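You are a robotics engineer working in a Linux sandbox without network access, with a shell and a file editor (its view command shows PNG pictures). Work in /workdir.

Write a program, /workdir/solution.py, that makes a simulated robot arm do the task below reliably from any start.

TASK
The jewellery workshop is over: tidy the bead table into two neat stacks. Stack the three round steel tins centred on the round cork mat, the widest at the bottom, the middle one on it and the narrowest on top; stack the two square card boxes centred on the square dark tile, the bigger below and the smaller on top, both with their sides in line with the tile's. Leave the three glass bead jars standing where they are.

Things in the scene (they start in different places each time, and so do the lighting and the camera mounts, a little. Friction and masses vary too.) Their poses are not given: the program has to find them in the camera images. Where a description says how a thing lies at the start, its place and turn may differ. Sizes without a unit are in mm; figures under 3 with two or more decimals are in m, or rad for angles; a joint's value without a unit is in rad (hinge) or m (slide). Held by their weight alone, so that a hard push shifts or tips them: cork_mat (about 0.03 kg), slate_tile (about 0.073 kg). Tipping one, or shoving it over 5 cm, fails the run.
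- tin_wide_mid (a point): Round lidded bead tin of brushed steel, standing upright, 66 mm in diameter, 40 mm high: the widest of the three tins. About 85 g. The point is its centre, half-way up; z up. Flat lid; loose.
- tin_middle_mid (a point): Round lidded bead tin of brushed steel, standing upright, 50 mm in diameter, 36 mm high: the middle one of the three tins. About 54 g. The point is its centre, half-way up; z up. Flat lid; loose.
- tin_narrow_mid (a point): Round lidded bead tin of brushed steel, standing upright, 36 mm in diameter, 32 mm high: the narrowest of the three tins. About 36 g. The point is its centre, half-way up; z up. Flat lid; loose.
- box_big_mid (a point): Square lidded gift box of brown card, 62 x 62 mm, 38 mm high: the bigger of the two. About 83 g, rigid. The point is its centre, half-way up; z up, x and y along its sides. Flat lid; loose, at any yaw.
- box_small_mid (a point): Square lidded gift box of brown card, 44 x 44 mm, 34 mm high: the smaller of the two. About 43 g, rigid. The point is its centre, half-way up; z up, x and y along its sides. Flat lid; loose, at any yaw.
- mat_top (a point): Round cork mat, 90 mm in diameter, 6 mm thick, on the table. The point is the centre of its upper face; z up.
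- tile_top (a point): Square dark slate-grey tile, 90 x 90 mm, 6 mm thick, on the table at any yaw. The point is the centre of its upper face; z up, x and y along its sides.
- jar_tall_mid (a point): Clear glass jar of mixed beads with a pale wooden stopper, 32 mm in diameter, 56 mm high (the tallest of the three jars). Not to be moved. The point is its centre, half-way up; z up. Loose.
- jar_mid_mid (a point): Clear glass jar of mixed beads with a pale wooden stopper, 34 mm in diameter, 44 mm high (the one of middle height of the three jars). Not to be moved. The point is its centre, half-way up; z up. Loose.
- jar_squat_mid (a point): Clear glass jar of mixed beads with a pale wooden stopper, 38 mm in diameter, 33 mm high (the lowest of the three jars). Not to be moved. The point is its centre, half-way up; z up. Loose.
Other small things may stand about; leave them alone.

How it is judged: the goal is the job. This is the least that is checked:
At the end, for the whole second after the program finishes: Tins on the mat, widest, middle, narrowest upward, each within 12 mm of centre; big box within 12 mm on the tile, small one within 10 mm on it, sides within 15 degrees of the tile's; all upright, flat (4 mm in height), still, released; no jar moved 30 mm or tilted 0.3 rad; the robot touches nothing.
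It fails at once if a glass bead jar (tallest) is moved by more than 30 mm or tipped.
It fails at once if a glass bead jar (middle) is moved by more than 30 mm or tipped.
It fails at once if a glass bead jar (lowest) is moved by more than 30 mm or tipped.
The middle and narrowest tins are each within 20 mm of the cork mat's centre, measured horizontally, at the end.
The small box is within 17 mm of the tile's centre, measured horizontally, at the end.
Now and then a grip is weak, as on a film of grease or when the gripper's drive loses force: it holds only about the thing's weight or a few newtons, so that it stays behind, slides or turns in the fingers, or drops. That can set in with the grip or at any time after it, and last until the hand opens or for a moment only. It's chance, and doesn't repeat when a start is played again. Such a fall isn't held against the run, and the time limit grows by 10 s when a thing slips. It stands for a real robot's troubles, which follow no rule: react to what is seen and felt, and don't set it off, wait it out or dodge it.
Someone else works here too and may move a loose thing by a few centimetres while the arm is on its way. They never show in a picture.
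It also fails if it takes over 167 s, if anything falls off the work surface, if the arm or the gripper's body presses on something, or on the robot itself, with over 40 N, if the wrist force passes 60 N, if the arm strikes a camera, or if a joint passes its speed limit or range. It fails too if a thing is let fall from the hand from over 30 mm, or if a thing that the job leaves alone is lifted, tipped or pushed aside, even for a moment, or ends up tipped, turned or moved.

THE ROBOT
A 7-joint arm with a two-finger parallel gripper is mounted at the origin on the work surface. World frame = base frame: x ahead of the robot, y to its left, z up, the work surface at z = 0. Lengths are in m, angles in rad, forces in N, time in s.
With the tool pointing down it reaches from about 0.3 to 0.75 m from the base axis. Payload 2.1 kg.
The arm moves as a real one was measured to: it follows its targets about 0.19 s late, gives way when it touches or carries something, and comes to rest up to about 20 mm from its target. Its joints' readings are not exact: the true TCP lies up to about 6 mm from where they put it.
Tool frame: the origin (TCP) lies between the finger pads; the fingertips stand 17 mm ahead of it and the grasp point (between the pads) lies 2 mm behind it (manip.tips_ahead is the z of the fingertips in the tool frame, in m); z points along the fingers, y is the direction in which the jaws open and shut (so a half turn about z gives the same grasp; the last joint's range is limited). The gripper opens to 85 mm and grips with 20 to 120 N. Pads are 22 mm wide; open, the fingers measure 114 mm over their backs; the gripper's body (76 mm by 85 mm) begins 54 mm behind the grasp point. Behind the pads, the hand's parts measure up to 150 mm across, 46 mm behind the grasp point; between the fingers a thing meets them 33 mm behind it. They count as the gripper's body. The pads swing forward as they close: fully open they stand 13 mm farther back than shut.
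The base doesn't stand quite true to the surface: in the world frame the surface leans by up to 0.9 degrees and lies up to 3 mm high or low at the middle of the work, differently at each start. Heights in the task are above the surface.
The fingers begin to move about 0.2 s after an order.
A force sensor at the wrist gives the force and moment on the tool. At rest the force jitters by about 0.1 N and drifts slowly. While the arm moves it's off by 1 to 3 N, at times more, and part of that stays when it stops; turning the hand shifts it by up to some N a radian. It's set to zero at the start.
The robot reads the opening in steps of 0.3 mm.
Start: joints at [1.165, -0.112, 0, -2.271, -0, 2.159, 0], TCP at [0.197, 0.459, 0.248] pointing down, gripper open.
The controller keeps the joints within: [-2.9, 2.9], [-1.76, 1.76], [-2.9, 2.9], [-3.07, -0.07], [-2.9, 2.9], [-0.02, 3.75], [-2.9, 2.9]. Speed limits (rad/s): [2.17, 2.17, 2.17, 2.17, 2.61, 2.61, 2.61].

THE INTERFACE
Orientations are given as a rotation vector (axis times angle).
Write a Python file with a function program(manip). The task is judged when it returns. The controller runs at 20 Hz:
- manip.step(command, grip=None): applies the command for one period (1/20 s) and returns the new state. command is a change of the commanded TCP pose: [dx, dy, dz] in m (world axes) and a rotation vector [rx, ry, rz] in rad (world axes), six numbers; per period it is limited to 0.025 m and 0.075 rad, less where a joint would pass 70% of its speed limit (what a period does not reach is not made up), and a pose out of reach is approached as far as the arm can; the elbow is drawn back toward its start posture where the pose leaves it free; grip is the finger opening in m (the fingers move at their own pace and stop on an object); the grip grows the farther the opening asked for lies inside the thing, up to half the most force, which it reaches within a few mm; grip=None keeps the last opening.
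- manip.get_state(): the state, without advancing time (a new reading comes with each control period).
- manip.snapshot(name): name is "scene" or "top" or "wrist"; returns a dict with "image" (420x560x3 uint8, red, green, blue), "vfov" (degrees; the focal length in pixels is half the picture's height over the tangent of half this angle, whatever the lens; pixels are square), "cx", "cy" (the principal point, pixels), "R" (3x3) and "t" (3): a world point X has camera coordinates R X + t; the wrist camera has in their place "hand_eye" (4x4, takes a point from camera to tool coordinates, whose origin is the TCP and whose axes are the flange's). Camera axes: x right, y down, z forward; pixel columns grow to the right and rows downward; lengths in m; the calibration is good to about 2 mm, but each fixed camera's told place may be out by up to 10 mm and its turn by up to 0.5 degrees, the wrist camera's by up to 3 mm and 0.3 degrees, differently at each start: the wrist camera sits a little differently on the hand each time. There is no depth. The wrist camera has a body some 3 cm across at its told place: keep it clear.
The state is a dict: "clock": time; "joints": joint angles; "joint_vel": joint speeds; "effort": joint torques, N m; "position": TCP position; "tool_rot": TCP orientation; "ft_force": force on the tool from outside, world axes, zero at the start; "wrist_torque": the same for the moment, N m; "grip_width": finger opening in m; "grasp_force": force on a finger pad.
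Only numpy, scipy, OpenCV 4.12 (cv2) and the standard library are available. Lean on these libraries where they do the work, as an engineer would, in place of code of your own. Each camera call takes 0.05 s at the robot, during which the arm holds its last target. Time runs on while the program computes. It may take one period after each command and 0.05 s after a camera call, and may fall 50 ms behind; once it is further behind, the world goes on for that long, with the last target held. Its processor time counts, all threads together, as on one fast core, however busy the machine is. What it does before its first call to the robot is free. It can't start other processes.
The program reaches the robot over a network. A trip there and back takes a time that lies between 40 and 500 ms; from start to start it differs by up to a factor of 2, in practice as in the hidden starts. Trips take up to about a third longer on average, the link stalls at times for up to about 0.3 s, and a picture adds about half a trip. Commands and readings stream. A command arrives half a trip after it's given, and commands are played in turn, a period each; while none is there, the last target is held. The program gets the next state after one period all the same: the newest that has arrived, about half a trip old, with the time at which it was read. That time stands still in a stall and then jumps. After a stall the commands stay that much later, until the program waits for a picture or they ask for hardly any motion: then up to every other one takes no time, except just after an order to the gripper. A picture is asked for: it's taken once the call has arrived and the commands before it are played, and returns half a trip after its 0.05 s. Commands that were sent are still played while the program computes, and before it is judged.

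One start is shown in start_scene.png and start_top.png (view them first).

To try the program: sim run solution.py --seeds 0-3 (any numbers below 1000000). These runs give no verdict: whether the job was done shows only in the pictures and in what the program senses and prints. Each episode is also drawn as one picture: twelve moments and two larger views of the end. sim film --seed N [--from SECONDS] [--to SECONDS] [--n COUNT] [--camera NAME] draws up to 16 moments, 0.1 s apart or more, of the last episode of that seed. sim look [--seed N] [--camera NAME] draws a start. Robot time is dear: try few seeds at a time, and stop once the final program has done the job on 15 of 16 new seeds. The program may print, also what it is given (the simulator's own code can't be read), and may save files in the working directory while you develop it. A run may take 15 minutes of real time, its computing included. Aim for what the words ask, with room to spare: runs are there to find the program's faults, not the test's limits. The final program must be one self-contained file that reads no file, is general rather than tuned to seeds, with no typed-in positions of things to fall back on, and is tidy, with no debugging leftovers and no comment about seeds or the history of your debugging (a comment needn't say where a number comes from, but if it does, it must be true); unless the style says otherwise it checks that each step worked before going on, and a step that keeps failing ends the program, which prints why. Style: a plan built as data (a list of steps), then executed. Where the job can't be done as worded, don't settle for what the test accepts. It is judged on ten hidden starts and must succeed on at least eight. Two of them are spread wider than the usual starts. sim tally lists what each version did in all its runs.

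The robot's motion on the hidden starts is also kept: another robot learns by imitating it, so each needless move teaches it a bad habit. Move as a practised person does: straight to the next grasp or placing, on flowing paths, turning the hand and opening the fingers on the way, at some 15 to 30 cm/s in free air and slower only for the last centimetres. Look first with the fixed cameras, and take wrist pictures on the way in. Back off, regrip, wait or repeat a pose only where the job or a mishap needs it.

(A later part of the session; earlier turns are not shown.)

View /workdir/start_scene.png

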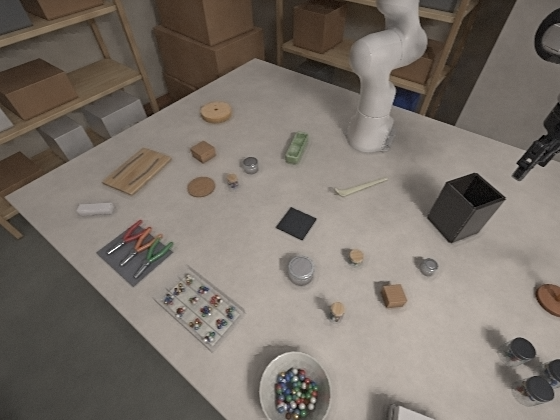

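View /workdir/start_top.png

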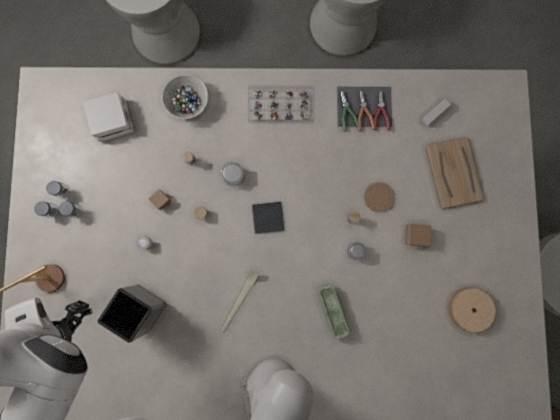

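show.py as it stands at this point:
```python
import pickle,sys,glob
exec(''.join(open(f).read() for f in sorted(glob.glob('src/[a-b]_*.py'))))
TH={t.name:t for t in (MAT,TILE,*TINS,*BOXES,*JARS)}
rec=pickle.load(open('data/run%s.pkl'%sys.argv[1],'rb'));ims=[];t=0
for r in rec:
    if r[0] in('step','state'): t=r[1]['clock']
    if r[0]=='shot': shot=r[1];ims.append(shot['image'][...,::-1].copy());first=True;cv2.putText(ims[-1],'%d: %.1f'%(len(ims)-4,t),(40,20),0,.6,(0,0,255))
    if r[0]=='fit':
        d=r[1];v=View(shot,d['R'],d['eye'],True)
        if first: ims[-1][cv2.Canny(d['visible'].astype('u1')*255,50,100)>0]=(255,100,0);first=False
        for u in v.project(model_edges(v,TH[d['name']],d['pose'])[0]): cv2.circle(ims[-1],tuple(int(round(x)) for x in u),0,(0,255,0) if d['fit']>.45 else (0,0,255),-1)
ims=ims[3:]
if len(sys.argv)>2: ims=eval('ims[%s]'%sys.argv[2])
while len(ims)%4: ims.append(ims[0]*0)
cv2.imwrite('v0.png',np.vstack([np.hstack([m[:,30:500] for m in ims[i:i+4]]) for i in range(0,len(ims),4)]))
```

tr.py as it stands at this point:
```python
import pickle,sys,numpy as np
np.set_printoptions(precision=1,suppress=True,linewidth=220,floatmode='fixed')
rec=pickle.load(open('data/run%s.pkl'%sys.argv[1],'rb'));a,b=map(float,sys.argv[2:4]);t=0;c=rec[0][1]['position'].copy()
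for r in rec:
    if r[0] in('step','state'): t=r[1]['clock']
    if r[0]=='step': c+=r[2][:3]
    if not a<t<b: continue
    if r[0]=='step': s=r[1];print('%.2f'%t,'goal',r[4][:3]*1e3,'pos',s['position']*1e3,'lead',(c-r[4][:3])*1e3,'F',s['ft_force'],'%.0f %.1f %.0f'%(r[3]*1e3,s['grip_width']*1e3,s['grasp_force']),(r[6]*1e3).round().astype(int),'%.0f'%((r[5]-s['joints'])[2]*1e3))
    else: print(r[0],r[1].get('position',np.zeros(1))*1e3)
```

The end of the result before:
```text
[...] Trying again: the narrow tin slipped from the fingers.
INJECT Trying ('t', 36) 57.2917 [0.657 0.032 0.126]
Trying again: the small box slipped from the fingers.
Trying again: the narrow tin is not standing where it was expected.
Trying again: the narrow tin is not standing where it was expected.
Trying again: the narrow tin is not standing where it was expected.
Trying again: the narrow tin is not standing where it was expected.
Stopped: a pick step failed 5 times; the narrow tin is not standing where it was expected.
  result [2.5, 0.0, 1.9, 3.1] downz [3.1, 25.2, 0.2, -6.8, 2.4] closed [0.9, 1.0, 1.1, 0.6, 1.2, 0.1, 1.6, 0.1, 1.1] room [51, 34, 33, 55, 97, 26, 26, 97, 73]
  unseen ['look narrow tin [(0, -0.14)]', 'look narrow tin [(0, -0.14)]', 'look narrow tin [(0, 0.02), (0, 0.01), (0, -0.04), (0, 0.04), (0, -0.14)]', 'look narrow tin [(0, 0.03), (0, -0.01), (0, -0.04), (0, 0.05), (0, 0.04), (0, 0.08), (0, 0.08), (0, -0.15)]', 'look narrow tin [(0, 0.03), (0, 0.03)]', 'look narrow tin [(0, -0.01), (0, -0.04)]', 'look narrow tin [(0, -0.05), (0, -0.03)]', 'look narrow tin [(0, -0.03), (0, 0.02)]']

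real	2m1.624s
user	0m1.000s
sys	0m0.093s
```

```bash
cd /workdir; python3 show.py 25 0:8; mv v0.png a.png; python3 show.py 26 -16:; python3 -c "
import cv2,numpy as np;cv2.imwrite('v0.png',cv2.resize(np.vstack([cv2.imread('a.png'),cv2.imread('v0.png')]),None,fx=.8,fy=.8,interpolation=cv2.INTER_AREA))"; sed -n 4,45p data/log25.txt;  sed -n '/place big box/,/pick small/p' data/log24.txt | head -60; python3 tr.py 24 17.7 19.6 | cut -c1-125; sed -n '/pick big box/,/moved off/p' data/log26.txt | head -50
```

View /workdir/v0.png

```text
    slate tile 0.94 | cork mat 0.90 | big box 0.80 | small box 0.78 | jar 0.83 | jar 0.73 | jar 0.75 | lid 0.68 | lid 0.63 | lid 0.58 | nextlid 0.24 | handeye [-1.2 -2.2  1.5]
    1.0 pick big box
      look big box [(1, 0.47)]
        saw [ 437.1 -215.7   -0.1   35. ] [ 7.7 -4.7 -0.1]
      look small box [(1, 0.28)]
        saw [ 342.3 -334.    -0.    72.7] [-4.3 -2.3  0.1]
      look squat jar [(1, 0.0)]
        saw [ 381.  -142.5   -0.1    0. ] [3.5 3.5 0. ]
      grip 0.61 0.085 room 0.0168
      closed [ 0.7  1.  -1.3  0.3] 0.0614 52.6
    6.4 place big box
    INJECT Trying ('t', 30) 7.825 [ 0.52  -0.023  0.125]
    Trying again: the big box slipped from the fingers.
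    8.9 pick big box
      look big box [(0, 0.06), (1, 0.23), (0, 0.09)]
      look big box [(0, 0.2), (0, 0.2), (1, 0.3)]
        saw [579.3 138.9  12.8  55.2] [-9.   0.2 12.8]
      look wide tin [(1, 0.29)]
        saw [539.6  19.   -0.1   0. ] [ 1.1  6.3 -0. ]
      look tall jar [(1, 0.0)]
        saw [610.8 107.5  -0.1   0. ] [6. 6. 0.]
      grip -0.61 0.085 room 0.0218
      closed [ 0.5 -0.7  1.5  2. ] 0.0598 64.4
    14.8 place big box
      held [ -0.8   0.  -25.7   0. ] [ 2.9  0.4  7.1 -4.4] True 0.14
      look slate tile [(1, 0.28)]
        saw [624.  206.8  -4.   54.9] [ 7.9  5.6 -4. ]
      down True [ 2.4  0.3 22.2 -4. ] room 0.0185
    Trying again: the big box did not touch down at the height of its seat.
    16.9 place big box
      held [  2.1   0.4 -18.6  -4.4] [-0.3  0.2  1.1 10.7] True 0.16
      look slate tile [(1, 0.27), (1, 0.27)]
        saw [629.  208.8  -4.   54.8] [5.  2.  0.1]
      down True [ 0.9 -0.4 22.7  2.1] room 0.0188
    Trying again: the big box did not touch down at the height of its seat.
    18.5 place big box
      held [  1.8   0.6 -17.5   6.3] [-1.7 -0.3  3.9 -5.6] True 0.17
      look slate tile [(1, 0.26), (1, 0.26)]
        saw [634.3 211.5  -3.8  55.8] [5.3 2.7 0.2]
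      down True [ 2.2  1.4 26.2 -5.2] room 0.0220
    Trying again: the big box did not touch down at the height of its seat.
    20.4 place big box
    14.4 place big box
      held [ -0.3   0.  -24.8   0. ] [-1.5  1.8  5.5 -2.9] True 0.26
      look slate tile [(1, 0.23), (1, 0.23)]
        saw [596.9 238.6   2.6  55.4] [5.5 4.9 4.7]
    INJECT Trying ('s', 3) 17.7917 [0.593 0.233 0.087]
      down True [ 0.9  0.4 33.6  2.7] room 0.0585
    Trying again: the big box did not touch down at the height of its seat.
    18.3 place big box
    Trying again: the big box slipped from the fingers.
    18.4 pick middle tin
    Trying again: the hand met something on its way.
    18.5 pick middle tin
      look middle tin [(1, 0.33)]
        saw [569.4  95.    2.9   0. ] [4.1 1.9 4.4]
      grip -0.60 0.076 room 0.0382
      closed [-0.3 -1.2  1.4 -0.8] 0.0485 47.6
    21.5 place middle tin
    INJECT Trying ('t', 24) 22.65 [0.543 0.004 0.119]
    Trying again: the middle tin slipped from the fingers.
    23.8 pick middle tin
      look middle tin [(1, 0.23), (0, -0.03)]
        saw [ 507.  -156.1   -0.4   -0. ] [24.4 36.5  0.5]
      look small box [(1, 0.2), (1, 0.3)]
        saw [557.1 -79.1  -5.3   2.9] [ 3.9 -2.  -4.3]
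      look middle jar [(1, 0.0)]
        saw [ 468.2 -195.5   -1.     0. ] [-0.5 -2.   0. ]
      grip 0.44 0.076 room 0.0214
      closed [ 0.3  0.8 -0.3 -2.6] 0.0485 49.1
    27.7 place middle tin
      held [ -0.6   0.  -25.7   0. ] [ 0.7  0.  -0.5 -0. ] True 0.43
      look wide tin [(1, 0.24)]
        saw [ 412.7 -433.2    4.8    0. ] [-1.4 -1.6  3. ]
      down True [-1.1 -0.3 -3.  -0.7] room 0.1000
      held [  0.1   0.  -26.2  -0. ] [-0.4 -0.3 -0.3  0. ] True 0.44
      RESULT True [0.1 0.6]
    31.8 pick small box
17.74 goal [592.4 233.8  87.7] pos [592.6 233.0  86.6] lead [ 8.6  4.2 -9.0] F [ 0.3  0.5 -0.9] 50 60.7 65 [-4 -1  3 -5  0  9
17.79 goal [593.2 234.2  86.4] pos [592.6 233.0  86.6] lead [ 8.0  3.4 -2.6] F [ 0.3  0.4 -1.2] 50 60.7 65 [-4 -1  3 -5  0  9
17.84 goal [594.2 234.6  84.1] pos [592.6 233.0  86.6] lead [ 10.3   4.6 -10.8] F [ 0.4  0.4 -0.9] 50 60.7 65 [-4 -1  3 -5  0
17.89 goal [595.2 235.1  80.7] pos [592.6 233.0  86.5] lead [ 10.1   4.3 -14.9] F [ 0.5  0.3 -0.3] 50 60.7 65 [-4 -1  3 -5  0
17.93 goal [596.1 235.5  75.9] pos [592.6 232.9  85.9] lead [  8.9   3.6 -17.3] F [ 0.5  0.3 -0.3] 50 60.7 65 [-4 -1  3 -5 -1
17.99 goal [596.8 235.8  70.0] pos [592.8 232.8  84.2] lead [  8.1   3.0 -17.3] F [ 0.5  0.3 -0.2] 50 60.7 65 [-4 -1  3 -5 -1
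18.04 goal [597.1 235.9  63.7] pos [593.4 233.0  81.7] lead [  8.1   3.0 -15.4] F [-0.1  0.1  0.1] 50 60.7 65 [-4 -1  3 -4 -1
18.08 goal [597.3 236.0  57.3] pos [594.2 233.2  78.6] lead [  8.5   3.2 -12.1] F [ 0.1 -0.1  0.3] 50 60.7 65 [-3 -1  3 -4 -1
18.14 goal [597.4 236.0  51.3] pos [595.2 233.8  72.5] lead [ 8.9  3.3 -8.2] F [-0.0  0.9  2.0] 50 65.2 0 [-3 -1  3 -4 -1  8 
18.18 goal [597.4 236.1  46.2] pos [595.8 234.2  67.4] lead [ 9.0  3.3 -4.8] F [0.3 0.4 0.3] 50 65.2 0 [-3 -1  3 -4 -1  8 -1]
18.24 goal [597.4 236.1  41.9] pos [596.3 234.7  60.4] lead [ 8.9  3.2 -2.4] F [-13.4  -1.9  59.6] 50 65.6 38 [-3 -1  3 -3 -1
18.29 goal [597.4 236.1  60.4] pos [598.4 236.5  61.6] lead [2.6 0.4 2.1] F [-0.0  1.1  9.0] 50 64.9 5 [-3 -1  3 -3 -1  7  0]
18.34 goal [597.4 236.1  61.9] pos [600.0 237.3  63.1] lead [ 2.9  0.7 21.6] F [-2.7 -1.2 16.1] 50 58.5 8 [-3 -1  3 -3 -1  7 
18.39 goal [597.4 236.1  63.1] pos [602.4 238.1  64.9] lead [ 0.4 -0.6  7.0] F [-1.2  0.8 12.2] 50 51.4 12 [-3 -1  3 -3 -1  7
18.43 goal [597.4 236.1  64.6] pos [603.4 238.8  65.3] lead [-3.7 -1.9 22.2] F [-1.4 -0.9 15.3] 50 50.1 8 [-4  0  3 -3  0  7 
18.48 goal [597.4 236.1  65.3] pos [603.6 238.8  65.7] lead [-1.1 -1.2  6.9] F [0.2 0.3 3.1] 50 50.1 3 [-4  0  3 -3  0  7 -1]
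18.54 goal [597.4 236.1  66.8] pos [603.4 238.7  66.3] lead [-4.5 -2.2 22.0] F [0.6 0.4 0.4] 50 50.1 0 [-4 -1  3 -4  0  6 -1]
18.59 goal [597.4 236.1  68.4] pos [603.2 238.5  66.6] lead [-6.0 -3.1 14.3] F [ 0.6  0.5 -0.3] 50 50.1 0 [-4 -1  4 -4  0  6 
18.63 goal [597.4 236.1  71.1] pos [602.7 238.2  67.0] lead [-6.8 -3.4 22.0] F [ 0.1  0.5 -0.6] 50 50.1 0 [-4 -1  4 -4  1  5 
18.69 goal [597.4 236.0  74.8] pos [602.5 238.0  68.0] lead [-7.7 -4.2 25.4] F [ 0.8  0.5 -0.6] 50 50.1 0 [-4 -1  4 -4  1  5 
18.74 goal [597.4 235.7  79.9] pos [602.0 237.7  69.2] lead [-9.0 -6.2 27.9] F [ 0.8  0.7 -0.1] 50 50.1 0 [-4 -1  4 -5  1  4 
18.78 goal [597.2 234.9  86.0] pos [601.3 237.4  70.6] lead [-10.8 -10.8  29.4] F [ 0.5  0.8 -0.2] 50 50.1 0 [-5 -1  4 -5  1 
18.84 goal [596.6 232.4  92.7] pos [600.4 237.0  73.5] lead [-13.9 -19.9  28.5] F [ 0.2  1.0 -0.8] 50 50.1 0 [-5 -2  4 -5  2 
18.89 goal [595.4 226.9  98.6] pos [599.9 236.7  77.4] lead [-19.1 -32.2  19.9] F [ 0.2  0.2 -1.8] 50 50.1 0 [-5 -2  4 -5  2 
18.94 goal [593.6 218.8 102.6] pos [599.7 236.3  82.8] lead [-20.3 -35.0   8.4] F [ 0.4  1.0 -0.6] 50 50.1 0 [-5 -2  4 -6  2 
18.98 goal [591.4 209.1 105.1] pos [599.5 235.4  88.2] lead [-19.1 -32.7   6.4] F [ 0.8  1.7 -0.6] 50 50.1 0 [-5 -2  4 -6  2 
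19.04 goal [588.9 198.1 106.8] pos [598.8 232.0  96.6] lead [-19.2 -32.5   7.5] F [ 1.1  1.8 -0.8] 76 50.1 0 [-5 -2  5 -6  2 
19.08 goal [586.2 186.2 107.8] pos [597.7 227.1 102.0] lead [-19.4 -32.4   7.9] F [0.5 3.3 1.0] 76 50.1 0 [-5 -2  5 -7  3  4 
19.14 goal [583.4 173.8 108.5] pos [594.8 216.1 107.0] lead [-19.2 -31.2   7.9] F [1.3 0.5 2.0] 76 50.1 0 [-5 -2  5 -7  3  4 
19.18 goal [580.6 161.3 109.0] pos [592.0 206.2 108.7] lead [-18.3 -28.8   7.5] F [0.8 1.8 2.2] 76 50.1 0 [-6 -2  5 -7  3  4 
19.24 goal [577.9 149.1 109.2] pos [588.4 191.3 109.4] lead [-16.9 -25.5   7.1] F [3.1 1.3 0.3] 76 50.1 0 [-6 -2  5 -7  3  4 
19.29 goal [575.4 137.8 109.4] pos [585.3 178.1 109.3] lead [-15.3 -21.7   6.7] F [ 1.7  0.4 -1.3] 76 50.1 0 [-6 -2  5 -8  3 
19.34 goal [573.1 127.7 109.5] pos [582.1 165.0 108.9] lead [-13.7 -18.0   6.5] F [-0.8  1.3 -0.6] 76 55.9 0 [-6 -2  5 -8  3 
19.38 goal [571.1 118.9 109.5] pos [579.4 154.3 108.6] lead [-12.2 -14.7   6.2] F [-0.2  0.4 -0.1] 76 62.0 0 [-6 -2  5 -8  3 
19.44 goal [569.4 111.4 109.5] pos [575.9 140.3 108.4] lead [-10.7 -11.7   6.1] F [1.2 0.5 0.7] 76 70.1 0 [-6 -2  5 -8  3  5 
19.48 goal [568.1 105.4 109.5] pos [573.6 131.3 108.4] lead [-9.4 -9.0  5.9] F [-0.0  0.8  0.7] 76 75.3 0 [-6 -2  5 -8  3  5 
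19.52 goal [567.1 100.8 109.5] pos [571.5 123.3 108.5] lead [-8.3 -6.7  5.8] F [-0.4  1.0 -0.1] 76 75.9 0 [-6 -2  5 -8  3  4 
19.59 goal [566.3  97.6 109.5] pos [568.7 112.7 108.7] lead [-7.2 -4.9  5.8] F [ 1.0 -0.4 -0.4] 76 75.9 0 [-6 -2  5 -7  3  4 
    20.9 pick big box
    Trying again: the hand met something on its way.
    21.0 pick big box
      look big box [(1, 0.6)]
        saw [ 563.5 -228.7   -3.5    6.8] [ 1.  -3.   1.1]
      look tall jar [(1, 0.0)]
        saw [ 463.8 -238.3   -4.6    0. ] [-3.5  3.5  0. ]
      grip 0.12 0.085 room 0.0553
      closed [-0.6  0.  -0.3  1. ] 0.0610 66.3
    24.1 place big box
    INJECT Trying ('t', 24) 25.2333 [ 0.606 -0.147  0.107]
    Trying again: the big box slipped from the fingers.
    26.3 pick small box
      look small box [(1, 0.5)]
        saw [651.6 301.7  -5.5  40.1] [-1.1  0.8 -0.9]
      grip -0.87 0.070 room 0.0971
      closed [ 0.5 -1.1  0.4  3.8] 0.0430 61.5
    30.2 place small box
      held [ -1.2   0.  -26.7   0. ] [-1.8  0.3  1.7  2.9] True 0.49
      look big box [(1, 0.31), (1, 0.29), (1, 0.3), (1, 0.14), (0, 0.05)]
        saw [664.2 -36.3   1.1  45.9] [ 3.6 19.1 -0.8]
      look narrow tin [(1, 0.16), (1, 0.16)]
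        saw [555.8  60.5  -7.1   0. ] [-3.9  1.5  0.2]
      look middle jar [(1, 0.0)]
        saw [648.  104.6  -4.    0. ] [2. 2. 0.]
      down True [ 0.5 -0.6  0.2 -0.5] room 0.0994
      held [ -3.    0.3 -25.1   2.9] [ 0.9 -0.3 -0.8 -9.1] True 0.54
      RESULT True [0. 0.]
    Trying again: the big box has been moved off centre.
    44.3 pick big box
      look big box [(1, 0.51), (1, 0.5)]
        saw [667.8 -40.    3.3  46.3] [ 3.5 -3.7  2.1]
      look middle jar [(1, 0.0)]
        saw [648.  104.6  -4.    0. ] [0.5 0.5 0. ]
      grip -0.76 0.085 room 0.0257
      closed [ 0.6 -1.5  0.9 -2.9] 0.0607 65.0
    47.9 place big box
      held [ -1.5   0.  -25.1   0. ] [-1.  -0.   0.  -3.6] True 0.40
      look slate tile [(1, 0.26), (1, 0.26)]
        saw [657.2 -53.9   4.2  67.7] [-1.8 -0.   8.2]
      down True [-0.   1.3 -6.8  0.2] room 0.0596
      held [ -2.5  -0.  -25.1  -3.6] [ 0.2  0.5 -0.  -6.9] True 0.40
      RESULT True [1.7 0.9]
    51.6 pick small box
      look small box [(1, 0.54)]
        saw [655.2 295.9  -4.6  44.8] [ 0.   0.1 -0. ]
      grip -0.79 0.070 room 0.0969
      closed [ 0.1 -0.1  0.2 -3.2] 0.0430 61.6
    55.5 place small box
    INJECT Trying ('t', 36) 57.2917 [0.657 0.032 0.126]
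```

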